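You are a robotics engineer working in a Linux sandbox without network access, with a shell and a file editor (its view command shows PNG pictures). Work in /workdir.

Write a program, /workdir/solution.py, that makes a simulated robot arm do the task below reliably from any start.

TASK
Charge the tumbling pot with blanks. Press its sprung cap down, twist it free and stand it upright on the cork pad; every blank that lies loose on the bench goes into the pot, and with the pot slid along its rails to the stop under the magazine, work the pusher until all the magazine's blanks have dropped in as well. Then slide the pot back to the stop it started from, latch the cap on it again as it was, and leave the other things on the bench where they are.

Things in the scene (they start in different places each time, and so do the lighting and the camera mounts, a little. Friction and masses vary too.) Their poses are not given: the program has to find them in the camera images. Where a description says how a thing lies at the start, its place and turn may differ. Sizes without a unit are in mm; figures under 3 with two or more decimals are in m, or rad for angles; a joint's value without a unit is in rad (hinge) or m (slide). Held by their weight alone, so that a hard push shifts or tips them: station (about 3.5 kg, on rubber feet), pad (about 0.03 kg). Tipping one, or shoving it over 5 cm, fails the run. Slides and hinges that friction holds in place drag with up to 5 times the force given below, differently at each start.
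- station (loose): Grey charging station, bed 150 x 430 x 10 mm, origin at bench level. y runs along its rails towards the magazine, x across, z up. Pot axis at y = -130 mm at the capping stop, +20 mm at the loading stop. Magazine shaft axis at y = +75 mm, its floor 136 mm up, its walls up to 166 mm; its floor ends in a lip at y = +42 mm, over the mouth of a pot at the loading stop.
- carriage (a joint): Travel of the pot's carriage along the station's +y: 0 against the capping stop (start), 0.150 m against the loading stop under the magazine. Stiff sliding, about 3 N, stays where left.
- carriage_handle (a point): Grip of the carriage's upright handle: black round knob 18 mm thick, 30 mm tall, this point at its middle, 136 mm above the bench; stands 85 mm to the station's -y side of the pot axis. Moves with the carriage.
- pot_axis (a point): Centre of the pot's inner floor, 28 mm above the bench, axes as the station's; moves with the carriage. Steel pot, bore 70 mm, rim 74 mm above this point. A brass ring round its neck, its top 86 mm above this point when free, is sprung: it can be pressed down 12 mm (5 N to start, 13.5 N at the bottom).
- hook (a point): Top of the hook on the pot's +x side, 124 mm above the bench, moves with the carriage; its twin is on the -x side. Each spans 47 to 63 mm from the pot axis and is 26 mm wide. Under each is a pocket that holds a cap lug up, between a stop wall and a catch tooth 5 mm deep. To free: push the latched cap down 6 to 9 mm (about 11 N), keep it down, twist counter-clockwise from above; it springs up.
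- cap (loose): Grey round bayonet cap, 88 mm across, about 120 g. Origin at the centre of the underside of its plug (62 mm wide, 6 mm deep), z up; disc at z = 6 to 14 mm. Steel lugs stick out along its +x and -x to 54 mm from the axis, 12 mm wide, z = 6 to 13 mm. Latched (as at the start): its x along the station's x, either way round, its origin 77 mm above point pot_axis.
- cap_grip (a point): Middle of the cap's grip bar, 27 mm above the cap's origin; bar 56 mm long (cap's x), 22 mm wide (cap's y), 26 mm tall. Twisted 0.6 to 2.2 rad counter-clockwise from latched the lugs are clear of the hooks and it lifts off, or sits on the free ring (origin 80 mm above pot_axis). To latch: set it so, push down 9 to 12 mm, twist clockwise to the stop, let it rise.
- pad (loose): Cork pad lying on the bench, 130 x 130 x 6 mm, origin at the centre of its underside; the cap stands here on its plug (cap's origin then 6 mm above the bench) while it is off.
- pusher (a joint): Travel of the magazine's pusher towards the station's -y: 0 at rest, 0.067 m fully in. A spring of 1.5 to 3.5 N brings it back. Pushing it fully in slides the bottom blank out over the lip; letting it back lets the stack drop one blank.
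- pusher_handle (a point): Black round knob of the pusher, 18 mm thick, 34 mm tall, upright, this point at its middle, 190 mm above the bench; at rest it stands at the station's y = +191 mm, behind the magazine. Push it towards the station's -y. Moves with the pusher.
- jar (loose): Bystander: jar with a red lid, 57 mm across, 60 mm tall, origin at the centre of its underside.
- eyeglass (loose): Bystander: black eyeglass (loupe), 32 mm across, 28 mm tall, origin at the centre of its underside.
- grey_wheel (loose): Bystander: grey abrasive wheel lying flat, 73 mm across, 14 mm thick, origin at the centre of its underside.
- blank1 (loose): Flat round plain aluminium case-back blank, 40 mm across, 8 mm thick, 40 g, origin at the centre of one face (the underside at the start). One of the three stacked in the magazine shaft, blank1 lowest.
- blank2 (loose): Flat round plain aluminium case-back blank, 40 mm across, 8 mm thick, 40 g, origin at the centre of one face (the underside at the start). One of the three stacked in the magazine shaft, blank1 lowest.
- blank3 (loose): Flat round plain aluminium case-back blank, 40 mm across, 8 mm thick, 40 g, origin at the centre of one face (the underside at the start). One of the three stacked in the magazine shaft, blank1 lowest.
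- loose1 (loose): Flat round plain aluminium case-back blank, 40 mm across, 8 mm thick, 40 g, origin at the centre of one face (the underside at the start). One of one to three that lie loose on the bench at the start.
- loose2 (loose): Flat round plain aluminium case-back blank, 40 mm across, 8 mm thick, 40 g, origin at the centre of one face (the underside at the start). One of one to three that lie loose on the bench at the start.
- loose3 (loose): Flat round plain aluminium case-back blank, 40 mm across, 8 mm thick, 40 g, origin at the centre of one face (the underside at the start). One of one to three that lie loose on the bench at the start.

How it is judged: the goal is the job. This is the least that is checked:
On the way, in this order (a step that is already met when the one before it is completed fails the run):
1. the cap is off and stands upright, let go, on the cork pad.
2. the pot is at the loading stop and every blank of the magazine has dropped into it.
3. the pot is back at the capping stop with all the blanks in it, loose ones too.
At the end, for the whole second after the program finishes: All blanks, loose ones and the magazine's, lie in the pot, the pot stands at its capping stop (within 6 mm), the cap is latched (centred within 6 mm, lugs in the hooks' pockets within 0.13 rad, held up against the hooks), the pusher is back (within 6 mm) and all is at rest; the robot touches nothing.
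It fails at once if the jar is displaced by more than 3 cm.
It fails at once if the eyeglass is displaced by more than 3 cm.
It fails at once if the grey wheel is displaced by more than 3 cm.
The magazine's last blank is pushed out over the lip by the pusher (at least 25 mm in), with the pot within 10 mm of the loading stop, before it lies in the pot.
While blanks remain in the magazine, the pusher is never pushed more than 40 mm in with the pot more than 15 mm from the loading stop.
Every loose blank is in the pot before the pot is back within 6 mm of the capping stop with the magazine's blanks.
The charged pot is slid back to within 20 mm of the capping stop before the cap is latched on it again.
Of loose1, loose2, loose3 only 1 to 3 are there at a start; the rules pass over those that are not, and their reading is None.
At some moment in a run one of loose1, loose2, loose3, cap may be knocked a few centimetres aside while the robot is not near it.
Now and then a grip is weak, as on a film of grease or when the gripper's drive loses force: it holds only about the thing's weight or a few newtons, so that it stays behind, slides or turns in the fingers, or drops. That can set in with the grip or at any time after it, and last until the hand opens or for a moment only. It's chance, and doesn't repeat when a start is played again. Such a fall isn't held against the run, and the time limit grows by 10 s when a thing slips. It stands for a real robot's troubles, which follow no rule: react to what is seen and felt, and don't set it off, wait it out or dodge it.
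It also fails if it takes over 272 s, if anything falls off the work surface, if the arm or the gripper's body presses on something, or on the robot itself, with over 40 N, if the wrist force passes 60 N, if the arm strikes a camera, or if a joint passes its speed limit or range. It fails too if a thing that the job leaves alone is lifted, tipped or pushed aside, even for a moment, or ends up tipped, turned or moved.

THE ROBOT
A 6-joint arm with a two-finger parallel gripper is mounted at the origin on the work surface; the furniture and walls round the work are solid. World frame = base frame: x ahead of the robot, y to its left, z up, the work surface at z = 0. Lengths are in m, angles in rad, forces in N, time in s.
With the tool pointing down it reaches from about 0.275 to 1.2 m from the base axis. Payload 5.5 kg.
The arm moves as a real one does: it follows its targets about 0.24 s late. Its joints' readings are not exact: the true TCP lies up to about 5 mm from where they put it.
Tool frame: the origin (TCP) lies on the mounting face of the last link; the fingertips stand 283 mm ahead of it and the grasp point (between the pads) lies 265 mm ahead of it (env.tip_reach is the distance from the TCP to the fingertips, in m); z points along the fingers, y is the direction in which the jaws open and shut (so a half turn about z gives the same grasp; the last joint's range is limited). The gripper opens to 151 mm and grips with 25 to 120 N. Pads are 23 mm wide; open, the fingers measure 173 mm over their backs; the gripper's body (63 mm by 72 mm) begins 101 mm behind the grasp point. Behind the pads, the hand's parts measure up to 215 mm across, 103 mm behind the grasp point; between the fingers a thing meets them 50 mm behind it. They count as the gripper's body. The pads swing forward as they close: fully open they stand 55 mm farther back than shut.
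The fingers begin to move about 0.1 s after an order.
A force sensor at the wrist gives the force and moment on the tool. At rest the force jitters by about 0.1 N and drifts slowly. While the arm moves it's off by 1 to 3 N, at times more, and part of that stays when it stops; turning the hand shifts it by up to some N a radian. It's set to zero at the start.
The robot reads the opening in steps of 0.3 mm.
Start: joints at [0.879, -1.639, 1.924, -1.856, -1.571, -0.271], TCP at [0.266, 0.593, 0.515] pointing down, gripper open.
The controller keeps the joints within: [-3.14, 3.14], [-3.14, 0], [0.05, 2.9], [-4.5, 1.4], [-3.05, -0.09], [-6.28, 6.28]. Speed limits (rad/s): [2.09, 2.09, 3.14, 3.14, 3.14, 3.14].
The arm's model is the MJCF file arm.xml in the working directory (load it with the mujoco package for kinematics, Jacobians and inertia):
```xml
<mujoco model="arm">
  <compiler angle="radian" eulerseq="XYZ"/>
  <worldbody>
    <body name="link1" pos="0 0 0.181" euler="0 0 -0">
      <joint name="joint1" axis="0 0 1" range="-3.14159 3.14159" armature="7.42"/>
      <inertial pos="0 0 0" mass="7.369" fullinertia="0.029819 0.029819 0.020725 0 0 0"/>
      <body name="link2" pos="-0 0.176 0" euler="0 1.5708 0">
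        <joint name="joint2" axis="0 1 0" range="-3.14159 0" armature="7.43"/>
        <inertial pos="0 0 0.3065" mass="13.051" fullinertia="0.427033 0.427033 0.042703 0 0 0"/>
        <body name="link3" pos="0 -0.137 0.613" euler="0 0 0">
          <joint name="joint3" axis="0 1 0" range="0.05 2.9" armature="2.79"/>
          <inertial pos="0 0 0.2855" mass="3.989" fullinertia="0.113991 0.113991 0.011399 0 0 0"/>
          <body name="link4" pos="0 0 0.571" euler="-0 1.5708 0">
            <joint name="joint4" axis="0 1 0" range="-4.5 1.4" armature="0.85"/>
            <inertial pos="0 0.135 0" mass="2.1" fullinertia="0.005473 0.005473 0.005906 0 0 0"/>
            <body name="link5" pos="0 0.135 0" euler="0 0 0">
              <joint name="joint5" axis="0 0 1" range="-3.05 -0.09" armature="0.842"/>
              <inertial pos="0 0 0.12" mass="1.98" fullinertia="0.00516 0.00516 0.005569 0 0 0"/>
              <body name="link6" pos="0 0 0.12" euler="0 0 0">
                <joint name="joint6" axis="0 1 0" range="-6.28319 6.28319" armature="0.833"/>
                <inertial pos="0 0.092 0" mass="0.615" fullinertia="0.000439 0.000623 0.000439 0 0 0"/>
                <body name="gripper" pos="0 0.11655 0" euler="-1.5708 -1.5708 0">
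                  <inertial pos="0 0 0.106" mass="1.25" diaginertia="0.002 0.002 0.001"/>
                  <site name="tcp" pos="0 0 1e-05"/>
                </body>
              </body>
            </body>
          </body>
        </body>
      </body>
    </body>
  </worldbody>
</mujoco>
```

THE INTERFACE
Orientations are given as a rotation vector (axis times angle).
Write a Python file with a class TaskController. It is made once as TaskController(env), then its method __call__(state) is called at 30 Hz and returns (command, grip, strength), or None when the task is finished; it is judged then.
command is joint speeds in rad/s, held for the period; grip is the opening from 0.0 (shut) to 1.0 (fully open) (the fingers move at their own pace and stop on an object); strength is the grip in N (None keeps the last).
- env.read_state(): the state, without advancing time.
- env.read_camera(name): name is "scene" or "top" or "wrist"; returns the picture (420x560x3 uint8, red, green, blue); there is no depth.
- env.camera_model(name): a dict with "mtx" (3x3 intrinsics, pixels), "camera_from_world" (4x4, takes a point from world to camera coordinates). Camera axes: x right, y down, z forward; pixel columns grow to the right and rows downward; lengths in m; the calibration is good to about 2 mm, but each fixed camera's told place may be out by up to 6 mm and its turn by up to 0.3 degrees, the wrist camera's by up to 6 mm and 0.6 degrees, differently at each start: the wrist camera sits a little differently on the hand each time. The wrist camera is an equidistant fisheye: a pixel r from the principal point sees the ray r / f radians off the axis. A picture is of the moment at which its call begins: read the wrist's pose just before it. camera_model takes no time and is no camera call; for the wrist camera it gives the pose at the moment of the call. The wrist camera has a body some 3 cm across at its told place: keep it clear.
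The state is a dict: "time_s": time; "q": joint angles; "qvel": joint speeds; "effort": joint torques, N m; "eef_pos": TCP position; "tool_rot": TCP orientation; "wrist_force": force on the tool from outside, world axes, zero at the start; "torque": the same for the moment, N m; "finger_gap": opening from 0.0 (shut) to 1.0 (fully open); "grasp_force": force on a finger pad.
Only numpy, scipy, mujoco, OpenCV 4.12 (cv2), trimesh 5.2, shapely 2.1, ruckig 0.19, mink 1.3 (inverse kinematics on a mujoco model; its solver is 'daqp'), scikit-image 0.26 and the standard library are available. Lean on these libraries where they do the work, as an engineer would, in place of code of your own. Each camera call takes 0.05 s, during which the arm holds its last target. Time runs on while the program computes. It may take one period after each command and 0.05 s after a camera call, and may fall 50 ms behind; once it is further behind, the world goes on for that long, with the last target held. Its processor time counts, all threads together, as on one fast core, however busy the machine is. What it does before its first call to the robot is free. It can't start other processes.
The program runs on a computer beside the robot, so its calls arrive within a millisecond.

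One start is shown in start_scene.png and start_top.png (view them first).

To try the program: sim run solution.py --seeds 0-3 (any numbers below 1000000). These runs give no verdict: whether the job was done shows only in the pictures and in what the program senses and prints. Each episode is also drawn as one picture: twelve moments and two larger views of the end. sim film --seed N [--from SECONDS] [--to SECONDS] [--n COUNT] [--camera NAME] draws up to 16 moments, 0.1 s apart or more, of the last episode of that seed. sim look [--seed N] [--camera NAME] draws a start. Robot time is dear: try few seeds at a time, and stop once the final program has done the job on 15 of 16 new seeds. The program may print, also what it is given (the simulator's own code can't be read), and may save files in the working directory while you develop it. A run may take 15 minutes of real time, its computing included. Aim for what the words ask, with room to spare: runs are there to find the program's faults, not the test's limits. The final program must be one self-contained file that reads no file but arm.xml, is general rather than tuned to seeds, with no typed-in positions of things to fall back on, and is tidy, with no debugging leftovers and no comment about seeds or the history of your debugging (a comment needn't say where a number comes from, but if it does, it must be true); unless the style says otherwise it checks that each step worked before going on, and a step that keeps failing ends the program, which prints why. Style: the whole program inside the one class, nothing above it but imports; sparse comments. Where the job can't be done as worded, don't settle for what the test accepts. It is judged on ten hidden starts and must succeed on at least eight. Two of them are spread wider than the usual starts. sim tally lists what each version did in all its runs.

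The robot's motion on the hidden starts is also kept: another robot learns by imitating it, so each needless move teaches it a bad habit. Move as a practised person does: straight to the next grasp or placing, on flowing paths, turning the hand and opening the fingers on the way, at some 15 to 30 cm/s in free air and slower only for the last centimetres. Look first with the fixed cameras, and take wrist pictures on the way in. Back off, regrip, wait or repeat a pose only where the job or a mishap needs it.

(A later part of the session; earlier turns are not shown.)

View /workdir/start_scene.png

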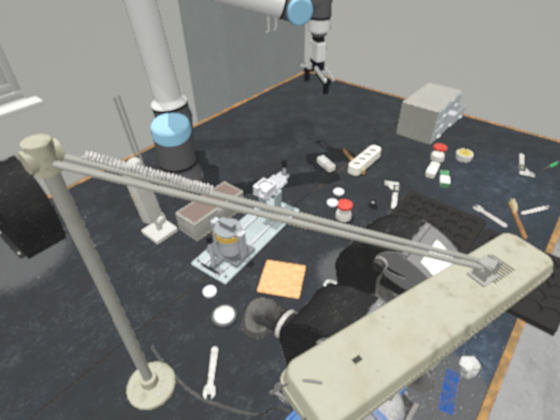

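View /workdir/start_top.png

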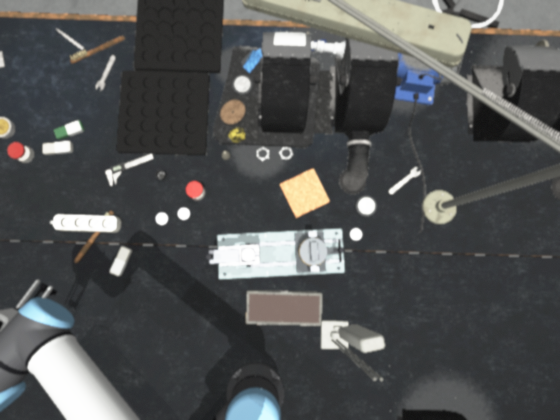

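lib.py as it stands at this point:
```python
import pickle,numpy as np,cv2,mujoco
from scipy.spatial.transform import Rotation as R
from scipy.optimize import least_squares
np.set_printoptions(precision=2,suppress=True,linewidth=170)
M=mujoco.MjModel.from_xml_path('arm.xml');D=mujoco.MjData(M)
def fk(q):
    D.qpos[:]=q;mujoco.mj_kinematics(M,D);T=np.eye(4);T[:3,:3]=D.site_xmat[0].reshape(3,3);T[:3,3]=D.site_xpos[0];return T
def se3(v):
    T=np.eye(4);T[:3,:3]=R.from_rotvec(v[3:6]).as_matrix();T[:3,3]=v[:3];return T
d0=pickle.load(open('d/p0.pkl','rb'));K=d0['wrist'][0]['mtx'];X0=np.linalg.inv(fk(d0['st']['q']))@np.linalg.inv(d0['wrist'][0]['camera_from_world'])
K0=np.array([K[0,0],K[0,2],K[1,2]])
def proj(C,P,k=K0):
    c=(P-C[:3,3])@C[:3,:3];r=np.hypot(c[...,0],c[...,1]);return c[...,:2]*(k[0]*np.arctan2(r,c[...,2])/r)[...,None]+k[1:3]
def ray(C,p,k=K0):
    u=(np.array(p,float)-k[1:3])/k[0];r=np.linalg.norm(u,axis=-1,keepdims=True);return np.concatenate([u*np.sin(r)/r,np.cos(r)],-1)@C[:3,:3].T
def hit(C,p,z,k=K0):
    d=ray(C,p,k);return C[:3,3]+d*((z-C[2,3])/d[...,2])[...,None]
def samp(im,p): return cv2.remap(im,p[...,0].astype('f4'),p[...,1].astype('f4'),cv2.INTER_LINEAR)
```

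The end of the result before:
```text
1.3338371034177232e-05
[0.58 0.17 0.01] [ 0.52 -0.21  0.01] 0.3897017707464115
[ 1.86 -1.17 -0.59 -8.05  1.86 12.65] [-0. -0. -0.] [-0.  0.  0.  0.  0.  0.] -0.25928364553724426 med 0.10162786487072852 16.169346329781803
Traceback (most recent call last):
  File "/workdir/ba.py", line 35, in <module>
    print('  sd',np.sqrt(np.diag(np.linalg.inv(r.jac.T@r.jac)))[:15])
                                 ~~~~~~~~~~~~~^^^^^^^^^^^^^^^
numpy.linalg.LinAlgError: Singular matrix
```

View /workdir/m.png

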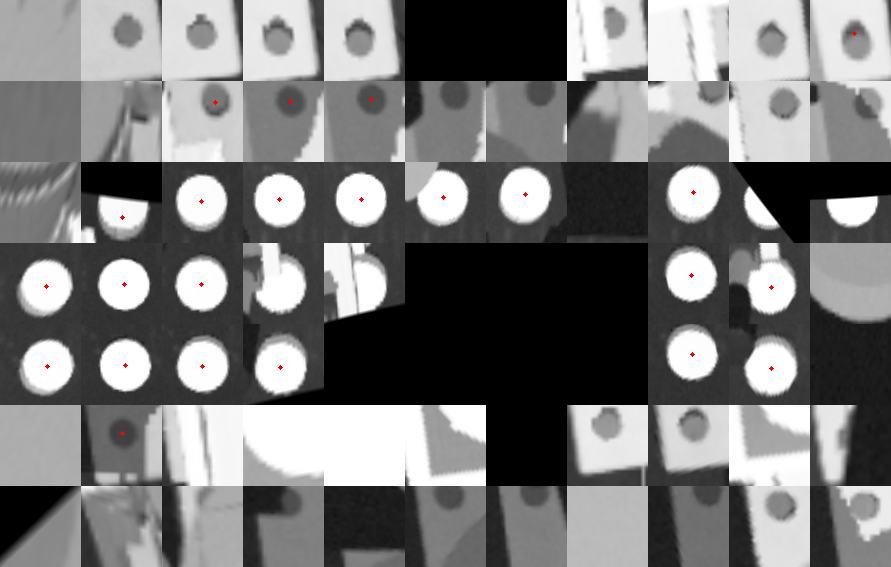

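```bash
cd /workdir; cat >> lib.py <<'E'
def edges(g,C,P,N,w,k=K0,thr=.12):
    p=proj(C,P,k);T=np.cross(N[1],N[0]) if isinstance(N,tuple) else np.cross([0,0,1.],N)
    N=N[0] if isinstance(N,tuple) else N
    t=proj(C,P+T*1e-4,k)-p;t/=np.linalg.norm(t,axis=1)[:,None];n=t[:,::-1]*[1,-1];n*=np.sign(((proj(C,P+N*1e-4,k)-p)*n).sum(1))[:,None]
    s=np.arange(-w-1.5,w+1.6,.5);v=sum(samp(g,p[:,None]+s[:,None]*n[:,None]+a*t[:,None]) for a in(-1,0,1))/3
    d=v[:,:-4]-v[:,4:];sc=d/(v[:,:-4]+v[:,4:]+20);i=sc[:,1:-1].argmax(1)+1;r=np.arange(len(p))
    j=np.clip(i[:,None]+np.arange(-4,4),0,v.shape[1]-2);dd=np.maximum(v[r[:,None],j]-v[r[:,None],j+1]+0*d[:,:1],0);j=j
    i2=i+2;j=np.clip(i2[:,None]+np.arange(-4,4),0,v.shape[1]-2);dd=np.maximum(v[r[:,None],j]-v[r[:,None],j+1],0)**1.5+1e-9
    o=(dd*(s[j]+.25)).sum(1)/dd.sum(1)
    ok=(sc[r,i]>thr)&(p>w+3).all(1)&(p<np.array([560,420])-w-3).all(1)
    return p+o[:,None]*n,n,ok
def mount(x):
    X=X0.copy();X[:3,:3]=R.from_rotvec(np.array(x[3:6])*1e-3).as_matrix()@X0[:3,:3];X[:3,3]+=np.array(x[:3])*1e-3;return X
def rect(a,b,n):
    P=[];N=[]
    for s in(-1,1):
        for u in np.linspace(-.95,.95,int(n*b/a)):P.append((s*a,u*b,0));N.append((s,0,0))
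        for u in np.linspace(-.9,.9,n):P.append((u*a,s*b,0));N.append((0,s,0))
    return np.array(P,float),np.array(N,float)
def circ(r,n):
    a=np.arange(n)*2*np.pi/n;N=np.c_[np.cos(a),np.sin(a),0*a];return N*r,N
def rz(a):return R.from_euler('z',a).as_matrix()
E
cat > ba.py <<'E'
from lib import *
log,pics=pickle.load(open('d/p1.pkl','rb'))
W=[p for p in pics if p[0]=='wrist'][1:]
L,_=pickle.load(open('d/obs.pkl','rb'))
a,b=L[0][0],L[1][0];u=(a-b)/np.linalg.norm(a-b);n=np.array([-u[1],u[0],0]);c=(a+b)/2+n*.058
C=fk(W[1][1]['q'])@X0;pc=(hit(C,(260,68),.006)+hit(C,(350,72),.006))/2
objs=[(rect(.075,.215,14),.010,[c[0],c[1],np.arctan2(u[1],u[0])-np.pi/2]),(rect(.065,.065,14),.006,[pc[0]+.065,pc[1],0])]+[(circ(.02,20),.008,[*L[j][0][:2],0]) for j in(2,3,4)]
o0=np.array([o[2] for o in objs]);G=[w[3].astype('f4').mean(2) for w in W]
def cams(x):return [fk(w[1]['q']+x[9:15]*1e-3)@mount(x) for w in W]
def model(x):
    o=o0+x[16:].reshape(-1,3)*1e-3
    return np.vstack([ob[0][0]@rz(p[2]).T+[p[0],p[1],ob[1]+x[15]*1e-3] for ob,p in zip(objs,o)]),np.vstack([ob[0][1]@rz(p[2]).T for ob,p in zip(objs,o)])
x=np.zeros(16+15);x[:6]=[ 1.86,-1.17,-0.59,-8.05,1.86,12.65]
for w,sk,sq in((8,1e-3,1e-3),(5,1e-3,1e-3),(3,1e-3,1e-3),(2,1e-3,1e-3),(2,1e-3,3),(2,5,1e-3),(2,5,3)):
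    P,N=model(x);ob=[]
    for C,g in zip(cams(x),G):
        e,n,ok=edges(g,C,P,N,w,K0+x[6:9]);v=C[:3,3]-P;ok&=(v*N).sum(1)<.05*v[:,2];ob.append((e[ok],n[ok],ok))
    def f(x):
        P,N=model(x);return np.r_[np.concatenate([((proj(C,P[ok],K0+x[6:9])-e)*n).sum(1) for C,(e,n,ok) in zip(cams(x),ob)])/.25,x[:3]/3,x[3:6]/6,x[6:9]/sk,x[9:15]/sq,x[15]/3,x[16:]/30]
    x[6:9]*=sk>1;x[9:15]*=sq>1
    r=least_squares(f,x,loss='cauchy' if w<5 else 'soft_l1',x_scale='jac');x=r.x;print(x[:6],x[6:9],x[9:15],x[15],'med',np.median(np.abs(r.fun))*.25,r.cost,len(r.fun))
    print('  sd',np.sqrt(np.diag(np.linalg.pinv(r.jac.T@r.jac)))[:16])
print(o0+x[16:].reshape(-1,3)*1e-3);pickle.dump((x,o0+x[16:].reshape(-1,3)*1e-3),open('d/ba.pkl','wb'))
E
python ba.py
```

```text
[ 0.78 -1.78  0.52 -8.59  3.6  12.53] [-0. -0.  0.] [0. 0. 0. 0. 0. 0.] 0.5225065273961317 med 0.1466182284686669 3931.6271895104055 1295
  sd [0.21 0.15 2.17 0.3  0.42 0.17 0.   0.   0.   0.   0.   0.   0.   0.   0.   2.17]
[ 0.7  -1.81  0.57 -8.59  3.71 12.34] [-0. -0.  0.] [ 0.  0.  0.  0. -0.  0.] 0.5629032685142753 med 0.12410670951436155 1451.5411237310245 1308
  sd [0.17 0.14 2.18 0.28 0.36 0.16 0.   0.   0.   0.   0.   0.   0.   0.   0.   2.18]
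[ 1.   -1.81  0.43 -8.56  3.13 12.31] [-0. -0.  0.] [0. 0. 0. 0. 0. 0.] 0.4333232080064744 med 0.11111765201566043 426.4499930240157 1299
  sd [0.19 0.17 2.19 0.34 0.41 0.18 0.   0.   0.   0.   0.   0.   0.   0.   0.   2.19]
[ 1.02 -1.79  0.43 -8.52  3.08 12.29] [-0. -0.  0.] [0. 0. 0. 0. 0. 0.] 0.4315742691653602 med 0.10878460337177695 385.8059936760417 1288
  sd [0.19 0.17 2.19 0.34 0.41 0.18 0.   0.   0.   0.   0.   0.   0.   0.   0.   2.19]
[ 0.78 -2.37 -0.86 -9.28  3.15 10.08] [0. 0. 0.] [0.2  4.96 0.76 1.25 0.6  0.56] -0.83597298763456 med 0.0925270398347137 313.06561729376006 1288
  sd [0.2  0.33 2.4  0.3  0.41 3.21 0.   0.   0.   2.98 1.05 0.75 0.76 0.38 3.16 2.4 ]
[ 0.72 -1.73  0.77 -8.06  2.47 12.52] [-0.46 -0.12  0.24] [0. 0. 0. 0. 0. 0.] 0.7727320836011337 med 0.11295971461613827 379.5589686713418 1244
  sd [0.27 0.19 2.36 1.52 0.95 0.47 0.37 0.54 0.35 0.   0.   0.   0.   0.   0.   2.36]
[ 1.04 -2.59 -2.09 -9.93  0.4   9.41] [1.53 0.11 1.18] [0.18 3.78 1.82 1.69 0.82 0.58] -2.158754921366529 med 0.09150861293461585 302.7423717234943 1287
  sd [0.25 0.34 4.52 1.42 0.87 3.24 0.36 0.5  0.32 2.97 1.08 0.8  0.78 0.39 3.17 4.52]
[[ 0.5  -0.02 -0.15]
 [ 0.69  0.02 -0.03]
 [ 0.57 -0.29  0.  ]
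 [ 0.53  0.33  0.  ]
 [ 0.53  0.41  0.  ]]
```

```bash
cd /workdir; cat > lk.py <<'E'
from lib import *
log,pics=pickle.load(open('d/p1.pkl','rb'))
W=[p for p in pics if p[0]=='wrist']
X=mount([.9,-2,0,-9,3,11]);out=[]
for i,xf in((0,.021),(0,.0115),(5,.021),(5,.0115),(10,.021),(10,.0115)):
    y,z=np.meshgrid(np.arange(-.125,.125,.0003),np.arange(.29,.14,-.0003));P=np.stack([0*y+xf,y,z],-1)
    im=(255*(samp(W[i][3],proj(X,P))/255.)**.6).astype('u1')[...,::-1].copy()
    for a in range(-120,125,20):u=int((a+125)/.3);im[:,u]=im[:,u]//2+np.uint8([0,60,0]);cv2.putText(im,str(a),(u,12),0,.4,(0,255,255))
    for a in range(150,290,10):u=int((290-a)/.3);im[u]=im[u]//2+np.uint8([0,60,0]);cv2.putText(im,str(a),(0,u),0,.4,(0,255,255))
    out.append(im)
cv2.imwrite('m.png',np.vstack([np.hstack(out[i:i+2]) for i in(0,2,4)]))
E
python lk.py
```

View /workdir/m.png

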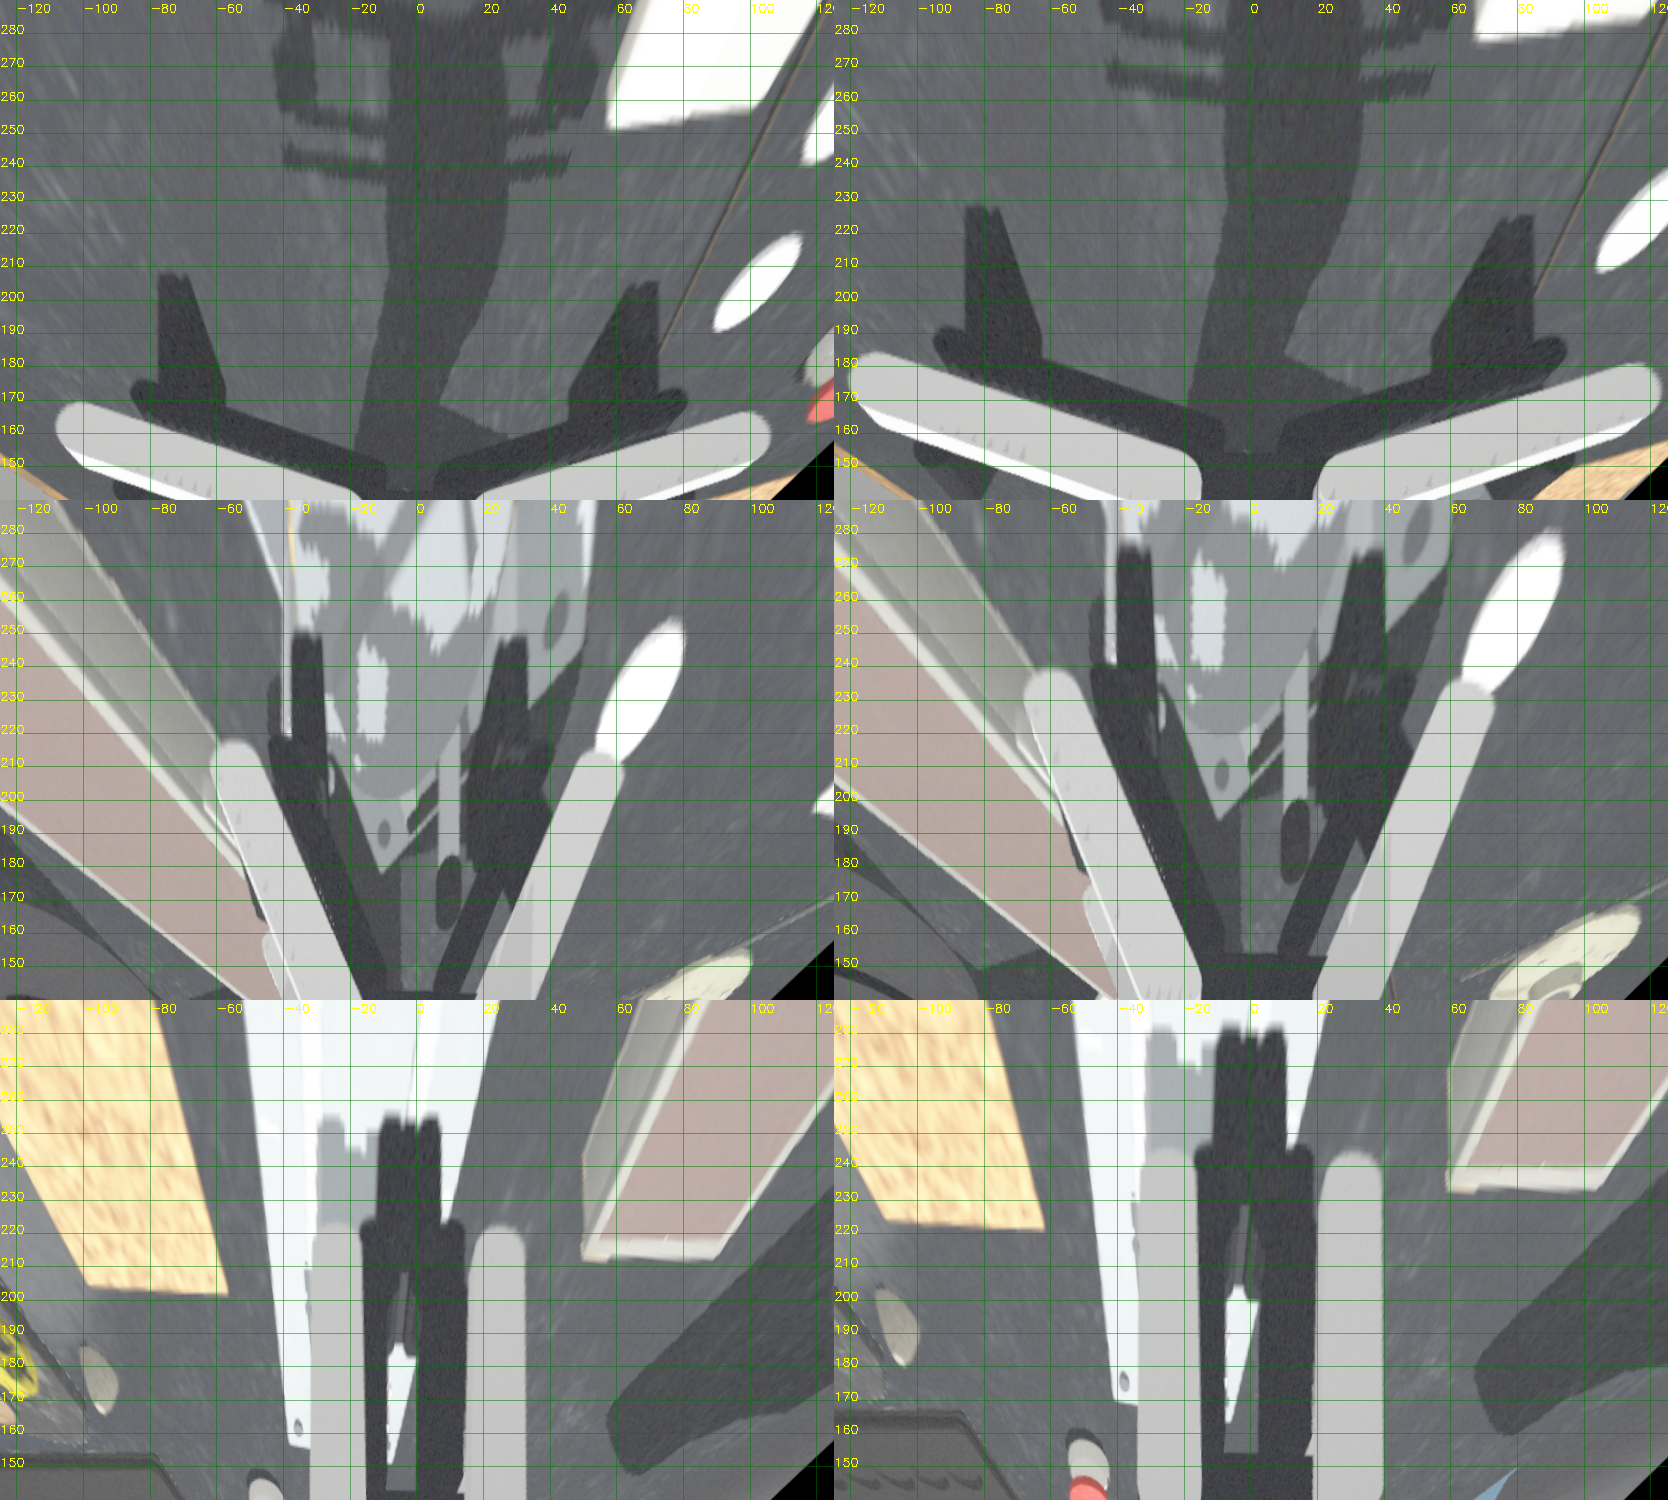

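```bash
cd /workdir; cat > lk2.py <<'E'
from lib import *
from scipy.sparse import lil_matrix
G=[cv2.imread(f'looks/wrist_{i}.png').astype('f4').mean(2) for i in range(40)]
log,pics=pickle.load(open('d/p1.pkl','rb'));G[0]=pics[0][3].astype('f4').mean(2)
names='xf th y0 z0 y1 z1 r0 r1 xb yb xi yi ztip'.split()
g0=np.array([21,3.5,24,134,100,159.5,8,8,11.5,86.5,11.5,75.5,228.2])
def model(g):
    xf,th,y0,z0,y1,z1,r0,r1,xb,yb,xi,yi,zt=g;P=[];N=[];B=[];pol=[]
    a=np.arctan2(z1-z0,y1-y0);o=[]
    for u in np.linspace(.05,.95,12):
        for s in(1,-1):o.append((u,a+s*np.pi/2))
    for b in np.linspace(-1.4,1.4,9):o+=[(1,a+b),(0,a+np.pi+b)]
    for s in(1,-1):
        for front in(1,0):
            for u,b in o:
                if not front and(u<.6 or s>0):continue
                r=r0+(r1-r0)*u;n=np.array([0,s*np.cos(b),np.sin(b)]);p=np.array([0,s*(y0+(y1-y0)*u),z0+(z1-z0)*u])+r*n
                vis=n@(X0[:3,3]*1e3-p)>0;p[0]=(xf if front else th-xf)-th*vis;P.append(p);N.append(n);B.append([1,0,0]);pol.append(1)
        for z in np.linspace(197,222,8):P.append([xb,s*yb,z]);N.append([0,s,0]);B.append([1,0,0]);pol.append(-1)
        for z in np.linspace(200,222,0):P.append([-xi,s*yi,z]);N.append([0,-s,0]);B.append([1,0,0]);pol.append(-1)
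        for xx in np.linspace(-9,9,6):P.append([xx,s*yi,zt]);N.append([0,-s,0]);B.append([0,0,1]);pol.append(-1)
        for y in (77,78,84,85):P.append([xi,s*y,zt]);N.append([0,0,1]);B.append([1,0,0]);pol.append(-1)
    return np.array(P)*1e-3,np.array(N,float)*np.array(pol)[:,None],np.array(B,float),np.array(pol)
x=np.r_[g0,np.zeros(240)];n=13
sg=np.array([3,2,3,5,3,5,2,2,3,.2,.2,.2,.2])
for w in(16,10,6,3,2,2):
    P,N,B,pol=model(x[:n]);ob=[]
    for i,g in enumerate(G):
        e,nn,ok=edges(g,mount(x[n+6*i:n+6*i+6]),P,(N,B),w,thr=.08);ok&=(pol>0)|(w<7);ob.append((e[ok],nn[ok],ok))
    def f(x):
        P=model(x[:n])[0];m=x[n:].reshape(-1,6)
        return np.r_[np.concatenate([((proj(mount(m[i]),P[ok])-e)*nn).sum(1) for i,(e,nn,ok) in enumerate(ob)])/(.25 if w<5 else 1),(m/[4,4,4,9,9,9]).ravel(),(x[:n]-g0)/sg]
    S=lil_matrix((len(f(x)),len(x)));S[:,:n]=1;k=0
    for i,o in enumerate(ob):S[k:k+len(o[0]),n+6*i:n+6*i+6]=1;k+=len(o[0])
    for j in range(240):S[k+j,n+j]=1
    from scipy.optimize._numdiff import approx_derivative,group_columns
    grp=group_columns(S)
    r=least_squares(f,x,jac=lambda x:approx_derivative(f,x,sparsity=(S,grp),abs_step=1e-3).toarray(),loss='cauchy' if w<7 else 'soft_l1',max_nfev=30);x=r.x;m=x[n:].reshape(-1,6)
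    print(w,dict(zip(names,x[:n].round(2).tolist())),np.median(np.abs(r.fun[:k])));print('  mean',m.mean(0),'sd',m.std(0),'seed0',m[0])
print(np.c_[m,np.linalg.norm(m[:,:3],axis=1),np.linalg.norm(m[:,3:],axis=1)])
J=r.jac[:len(ob[0][0]),n:n+6];print('single sd',np.sqrt(np.diag(np.linalg.inv(J.T@J))))
res=np.full((40,len(P)),np.nan)
P=model(x[:n])[0]
for i,(e,nn,ok) in enumerate(ob):res[i,ok]=((proj(mount(m[i]),P[ok])-e)*nn).sum(1)
print(np.nanmedian(res,0))
im=cv2.resize((255*(G[0]/255)**.6).astype('u1'),None,fx=3,fy=3,interpolation=2);im=cv2.cvtColor(im,8)
for p in proj(mount(m[0]),P):cv2.circle(im,tuple((p*3+1).round().astype(int).tolist()),2,(0,0,255),-1)
cv2.imwrite('m.png',im[660:]);pickle.dump(x,open('d/lk.pkl','wb'))
E
python lk2.py 2>&1 | grep -v Warn
```

View /workdir/m.png

```text
16 {'xf': 21.13, 'th': 4.18, 'y0': 24.53, 'z0': 135.87, 'y1': 99.58, 'z1': 160.94, 'r0': 8.42, 'r1': 7.5, 'xb': 11.5, 'yb': 86.5, 'xi': 11.5, 'yi': 75.5, 'ztip': 228.2} 0.2696149458805907
  mean [ 0.13  0.1   0.26  2.38 -6.39 -0.14] sd [ 4.81  2.39  4.69 17.42 48.25 10.62] seed0 [ 1.11 -3.05  0.71 -9.16  0.52  1.53]
10 {'xf': 21.08, 'th': 4.06, 'y0': 24.29, 'z0': 135.92, 'y1': 100.32, 'z1': 161.23, 'r0': 8.55, 'r1': 7.58, 'xb': 11.5, 'yb': 86.5, 'xi': 11.5, 'yi': 75.5, 'ztip': 228.2} 0.09152120945491338
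  mean [-0.06  0.17  0.58  3.57 -7.34 -0.62] sd [ 4.92  2.51  5.54 20.11 56.61  8.6 ] seed0 [ 1.22 -3.13  0.43 -9.06  2.07  1.5 ]
6 {'xf': 21.13, 'th': 4.15, 'y0': 24.27, 'z0': 136.52, 'y1': 100.34, 'z1': 161.84, 'r0': 8.53, 'r1': 7.54, 'xb': 12.04, 'yb': 85.42, 'xi': 11.57, 'yi': 75.8, 'ztip': 228.16} 0.07844809389895666
  mean [ 0.09 -0.25  1.22  0.7  -9.05 -2.59] sd [ 4.84  2.23  5.94 16.91 57.8   6.66] seed0 [ 1.25 -3.18  0.99 -9.46  2.19  1.39]
3 {'xf': 21.16, 'th': 4.17, 'y0': 24.28, 'z0': 136.59, 'y1': 100.4, 'z1': 161.92, 'r0': 8.52, 'r1': 7.54, 'xb': 12.09, 'yb': 85.42, 'xi': 11.68, 'yi': 75.8, 'ztip': 228.16} 0.2811202931865311
  mean [ 0.12 -0.11  1.24  1.19 -8.91 -2.32] sd [ 4.81  2.28  5.87 16.44 57.22  6.87] seed0 [ 1.35 -3.23  1.05 -9.72  1.7   1.24]
2 {'xf': 21.15, 'th': 4.17, 'y0': 24.28, 'z0': 136.6, 'y1': 100.38, 'z1': 161.93, 'r0': 8.52, 'r1': 7.54, 'xb': 12.09, 'yb': 85.41, 'xi': 11.68, 'yi': 75.79, 'ztip': 228.17} 0.27905738146626313
  mean [ 0.12 -0.11  1.28  1.19 -9.05 -2.32] sd [ 4.72  2.25  5.85 15.65 56.85  7.5 ] seed0 [ 1.34 -3.23  1.07 -9.72  1.75  1.23]
2 {'xf': 21.15, 'th': 4.17, 'y0': 24.28, 'z0': 136.6, 'y1': 100.39, 'z1': 161.93, 'r0': 8.52, 'r1': 7.54, 'xb': 12.09, 'yb': 85.41, 'xi': 11.68, 'yi': 75.79, 'ztip': 228.16} 0.27822845632248316
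  mean [ 0.13 -0.1   1.28  1.29 -9.09 -2.29] sd [ 4.72  2.26  5.86 15.76 56.82  7.47] seed0 [ 1.34 -3.23  1.06 -9.71  1.74  1.23]
[[   1.34   -3.23    1.06   -9.71    1.74    1.23    3.66    9.94]
 [   0.44    3.59    0.04   -3.14    2.84    1.76    3.61    4.58]
 [   2.93   -0.96   -1.28    3.81   -0.13   -4.97    3.34    6.26]
 [  -2.44   -1.2     1.51   -5.68    3.23   -0.83    3.11    6.58]
 [  -1.48    3.11    0.5    56.9    -0.39  -15.25    3.48   58.91]
 [  -2.52    1.55    4.44    3.55   31.65  -35.13    5.34   47.41]
 [  -1.98   -2.49    3.34   -4.25    3.25    1.37    4.61    5.52]
 [  -2.31    2.02    0.1     0.82    7.33    5.44    3.07    9.16]
 [  -0.47    2.06    0.38    4.72    2.86   -5.26    2.15    7.63]
 [  -0.87   -2.6     1.31    0.6    -6.45   -0.65    3.04    6.51]
 [   2.04    2.88   -3.54   -6.14    0.57    1.21    5.      6.28]
 [   3.05   -0.97   -2.63    7.66    1.69   -0.98    4.14    7.9 ]
 [  -3.95   -0.83    2.72   -5.5     2.26   -4.25    4.87    7.31]
 [  -0.92   -2.85    2.31    4.07   -5.33   -1.82    3.78    6.95]
 [   1.11   -2.47    0.51   -5.31   -0.92   -2.2     2.75    5.82]
 [  -3.84    4.39    2.12   -4.75   10.36   -2.71    6.21   11.72]
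 [   1.08    0.83    2.34    2.11    3.09   -2.81    2.7     4.68]
 [  -5.28    0.76    2.83    4.      0.24   -6.55    6.04    7.68]
 [   1.67   -1.71    3.53   -0.82   -0.13   -6.28    4.26    6.34]
 [   0.7     2.09   -0.22   -0.67   -5.96   -8.49    2.21   10.4 ]
 [  -2.76   -0.99    1.03   -4.45    6.95    0.52    3.11    8.27]
 [  -3.41    0.32    0.64    5.07   -0.66    0.78    3.48    5.17]
 [   1.18   -0.58   -2.31    0.06   -3.61    4.31    2.65    5.62]
 [  -1.13   -0.8     3.79    2.61    5.23   -4.14    4.03    7.16]
 [  -1.25    3.18    6.99   65.97  -38.58   -2.7     7.78   76.46]
 [   1.59    2.65    0.28   -7.69   -4.69    1.28    3.1     9.09]
 [   2.49   -0.37    0.75   -5.22    3.94   -8.22    2.62   10.5 ]
 [  -1.27   -2.95   -2.68    5.45   -3.24    1.34    4.18    6.48]
 [  -3.06    2.64   -2.65    2.58   -7.55   -1.35    4.84    8.09]
 [   1.68   -0.73    2.41   -4.33   -1.28    6.76    3.02    8.13]
 [   2.87   -1.47   -2.48   -7.78   -7.21   -1.24    4.07   10.68]
 [  -4.8    -4.06   -0.49    7.73    1.28   -6.49    6.31   10.18]
 [  -2.32   -0.93    1.73   -4.75    0.85  -10.27    3.03   11.35]
 [  25.76    1.66   34.5   -39.37 -359.5    17.69   43.09  362.09]
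 [   2.03    2.98    0.16    5.14    0.35    1.24    3.6     5.3 ]
 [   2.23   -1.94   -4.68   -6.78    1.5     3.69    5.54    7.86]
 [  -0.96   -2.95   -3.04   -3.75   -8.06   -0.23    4.34    8.89]
 [   1.13    1.44   -3.99    2.68   -6.36   -2.31    4.39    7.28]
 [   1.03   -1.93    1.03   -0.87    1.39   -6.17    2.42    6.38]
 [  -4.21   -3.1    -1.21   -3.05    3.93    1.16    5.37    5.11]]
single sd [0.08 0.08 0.05 0.39 0.7  0.3 ]
[-0.12 -0.04 -0.1   0.01 -0.07 -0.02 -0.12  0.03  0.06 -0.01  0.01 -0.06  0.03 -0.08 -0.02 -0.03  0.02 -0.01 -0.02 -0.07 -0.01 -0.05  0.01 -0.04  0.11 -0.08  0.12  0.05
  0.03 -0.01 -0.02 -0.02 -0.03 -0.04 -0.01  0.05 -0.05 -0.    0.01  0.06  0.05  0.1   0.06 -0.01  0.04 -0.03 -0.01  0.03 -0.01  0.01 -0.    0.01  0.    0.01  0.01  0.01
 -0.23 -0.61  0.3   0.23  0.04 -0.    0.05 -0.03  0.02  0.    0.02 -0.03  0.   -0.02 -0.01 -0.03 -0.01 -0.   -0.   -0.01 -0.01 -0.04 -0.08  0.03 -0.02 -0.04  0.    0.02
  0.1   0.08 -0.09  0.05  0.03  0.04 -0.03 -0.15 -0.02 -0.01 -0.03  0.01 -0.05 -0.03  0.04 -0.    0.01  0.11 -0.   -0.04  0.05 -0.01  0.   -0.01  0.   -0.01  0.03  0.02
  0.07 -0.02  0.06  0.03  0.01 -0.11 -0.14 -0.03  0.06 -0.01  0.01 -0.01 -0.02 -0.03  0.01 -0.01  0.01 -0.02 -0.    0.01  0.02 -0.04 -0.03 -0.21 -0.65  0.22  0.09]
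```

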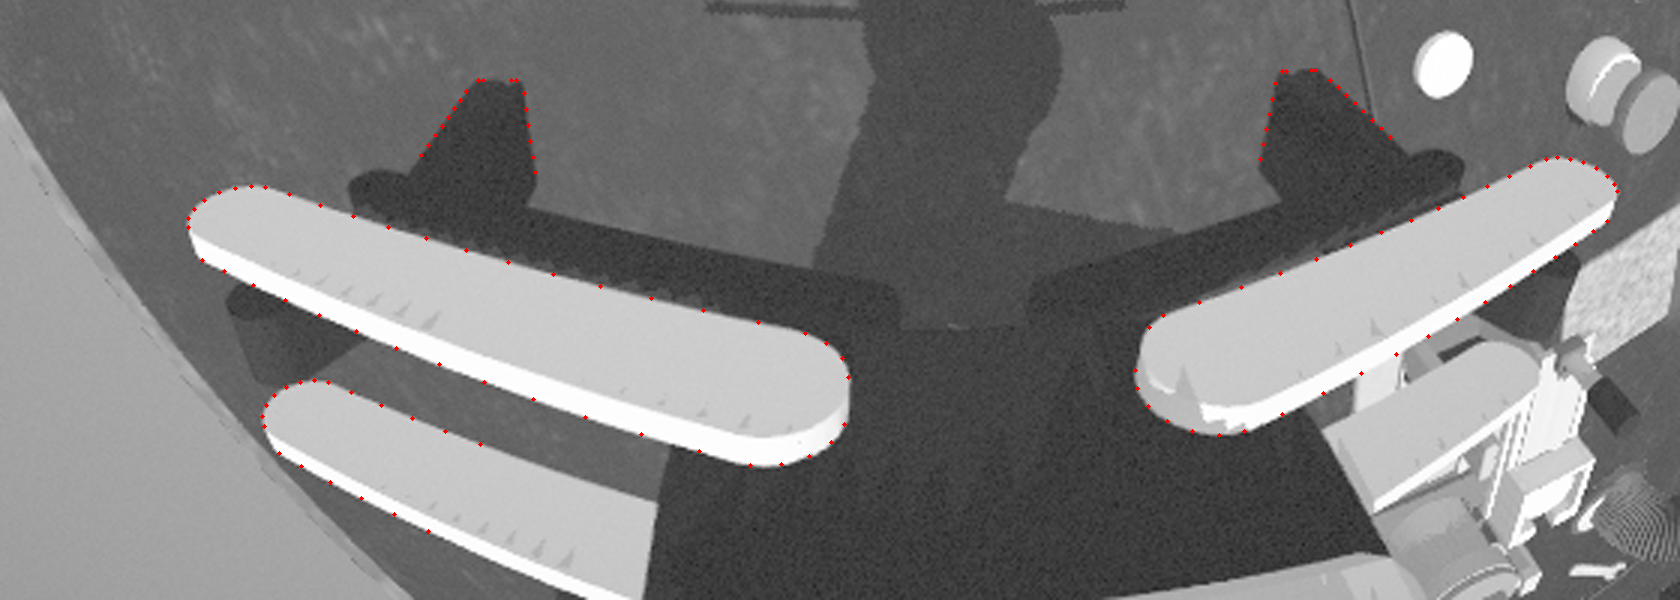

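```bash
cd /workdir; cat > ba2.py <<'E'
exec(open('ba.py').read().split("x=np.zeros(16+15)")[0])
x=pickle.load(open('d/ba.pkl','rb'))[0];m0=np.array([1.34,-3.23,1.06,-9.71,1.74,1.23]);x[:6]=m0;x[6:16]=0;x[14]=10
for w,sm in((4,.01),(2,.01),(2,.01),(2,1)):
    P,N=model(x);ob=[]
    for C,g in zip(cams(x),G):
        e,n,ok=edges(g,C,P,N,w,K0+x[6:9]);v=C[:3,3]-P;ok&=(v*N).sum(1)<.05*v[:,2];ob.append((e[ok],n[ok],ok))
    def f(x):
        P,N=model(x);return np.r_[np.concatenate([((proj(C,P[ok],K0+x[6:9])-e)*n).sum(1) for C,(e,n,ok) in zip(cams(x),ob)])/.25,(x[:6]-m0)/sm,x[6:9]/1e-3,x[9:15]/[.01,3,3,5,5,10],x[15]/.01,x[16:]/30]
    r=least_squares(f,x,loss='cauchy',x_scale='jac');x=r.x;print(x[:6],x[9:15],'med',np.median(np.abs(r.fun))*.25,r.cost,len(r.fun))
print((fk(W[2][1]['q']+x[9:15]*1e-3)-fk(W[2][1]['q']))[:3]*1e3)
o=(o0+x[16:].reshape(-1,3)*1e-3)[0];print(o*1e3)
out=[]
for i,z in((0,.166),(1,.166),(6,.166),(1,.14),(6,.14),(2,.124)):
    v,u=np.meshgrid(np.arange(-.24,.24,.0006),np.arange(-.1,.1,.0006));P=np.stack([u,v,0*u+z],-1)@rz(o[2]).T+[o[0],o[1],0]
    im=samp(W[i][3],proj(cams(x)[i],P))[...,::-1].copy()
    for a in range(-220,240,20):u=int((a+240)/.6);im[::3,u]=(0,160,0);cv2.putText(im,str(a),(u,12),0,.3,(0,0,255))
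    for a in range(-80,100,20):u=int((a+100)/.6);im[u,::3]=(0,160,0);cv2.putText(im,str(a),(0,u),0,.4,(0,0,255))
    out.append(im)
e=[cv2.resize((255*(cv2.imread(f'looks/top_{i}.png')[160:240,130:210]/255)**.7).astype('u1'),(200,200),interpolation=2) for i in range(24)]
cv2.imwrite('m.png',np.vstack([np.hstack(out[i:i+2]) for i in(0,2,4)]+[np.hstack(e[i:i+8]) for i in(0,8,16)]))
E
python ba2.py
```

View /workdir/m.png

```text
[ 1.34 -3.23  1.06 -9.71  1.74  1.23] [ 0.  0.  0.  0.  0. 10.] med 1.8267612956523347 2240.9704806233403 1257
[ 1.34 -3.41  1.06 -9.71  1.74  1.23] [ 0.    2.17 -1.38  4.65  0.81  8.82] med 0.1059086996255712 326.7203392294592 1215
[ 1.34 -3.4   1.06 -9.71  1.74  1.23] [ 0.    1.05 -0.83  4.35  1.23  8.28] med 0.10013075166166258 332.4442538028193 1243
[ 0.7  -3.22 -1.6  -9.38  3.03  1.29] [0.   4.81 0.74 1.26 0.62 9.36] med 0.0922721022736406 316.55620811288094 1283
[[-0.06 -9.37 -5.38  1.24]
 [-9.35  0.05  4.22 -0.72]
 [-5.42 -4.17  0.02 -2.92]]
[ 495.89  -16.49 -147.22]
```

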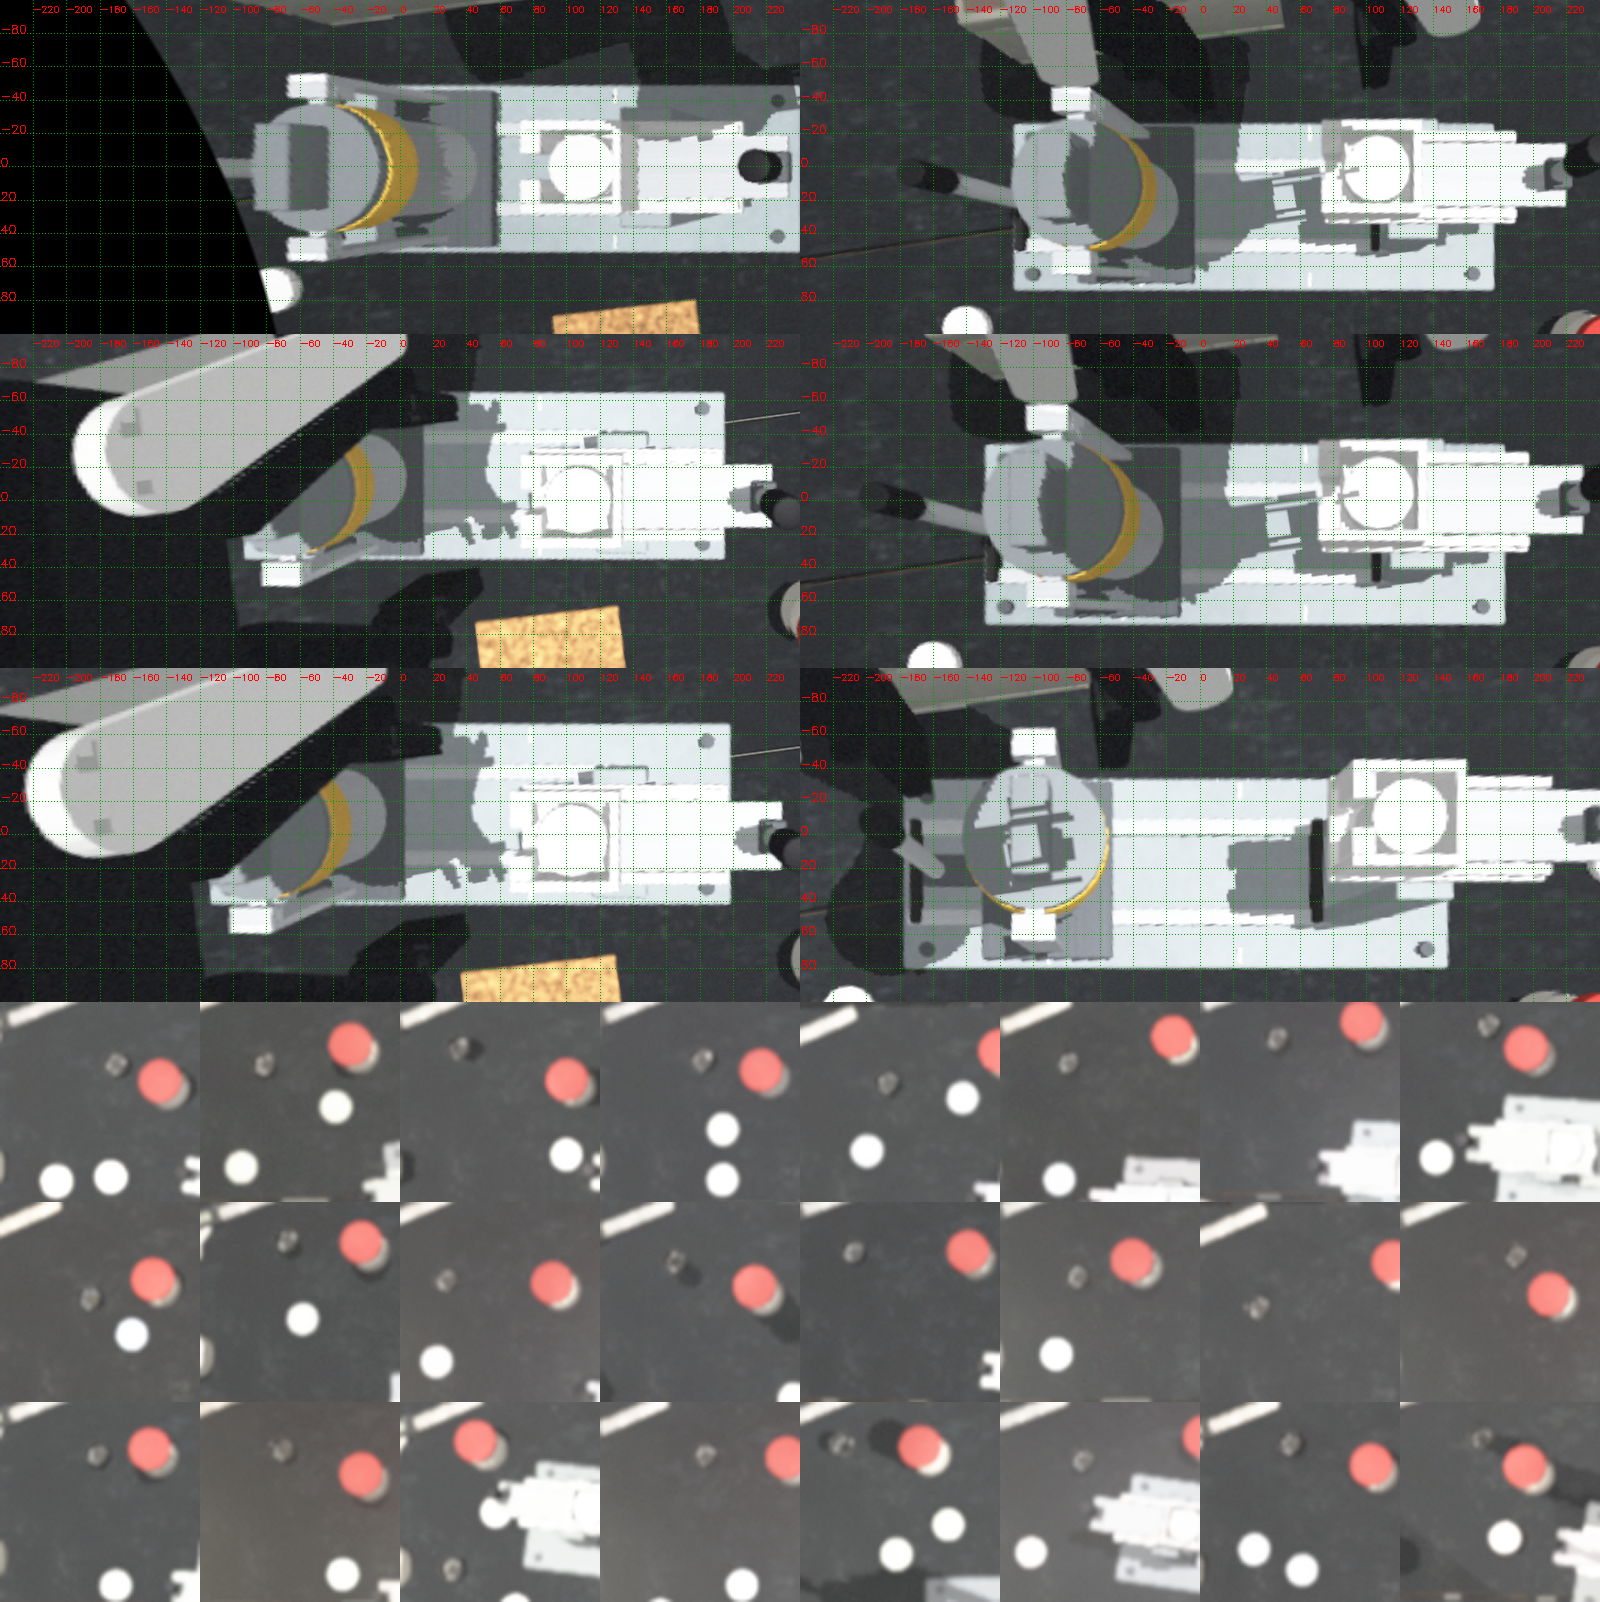

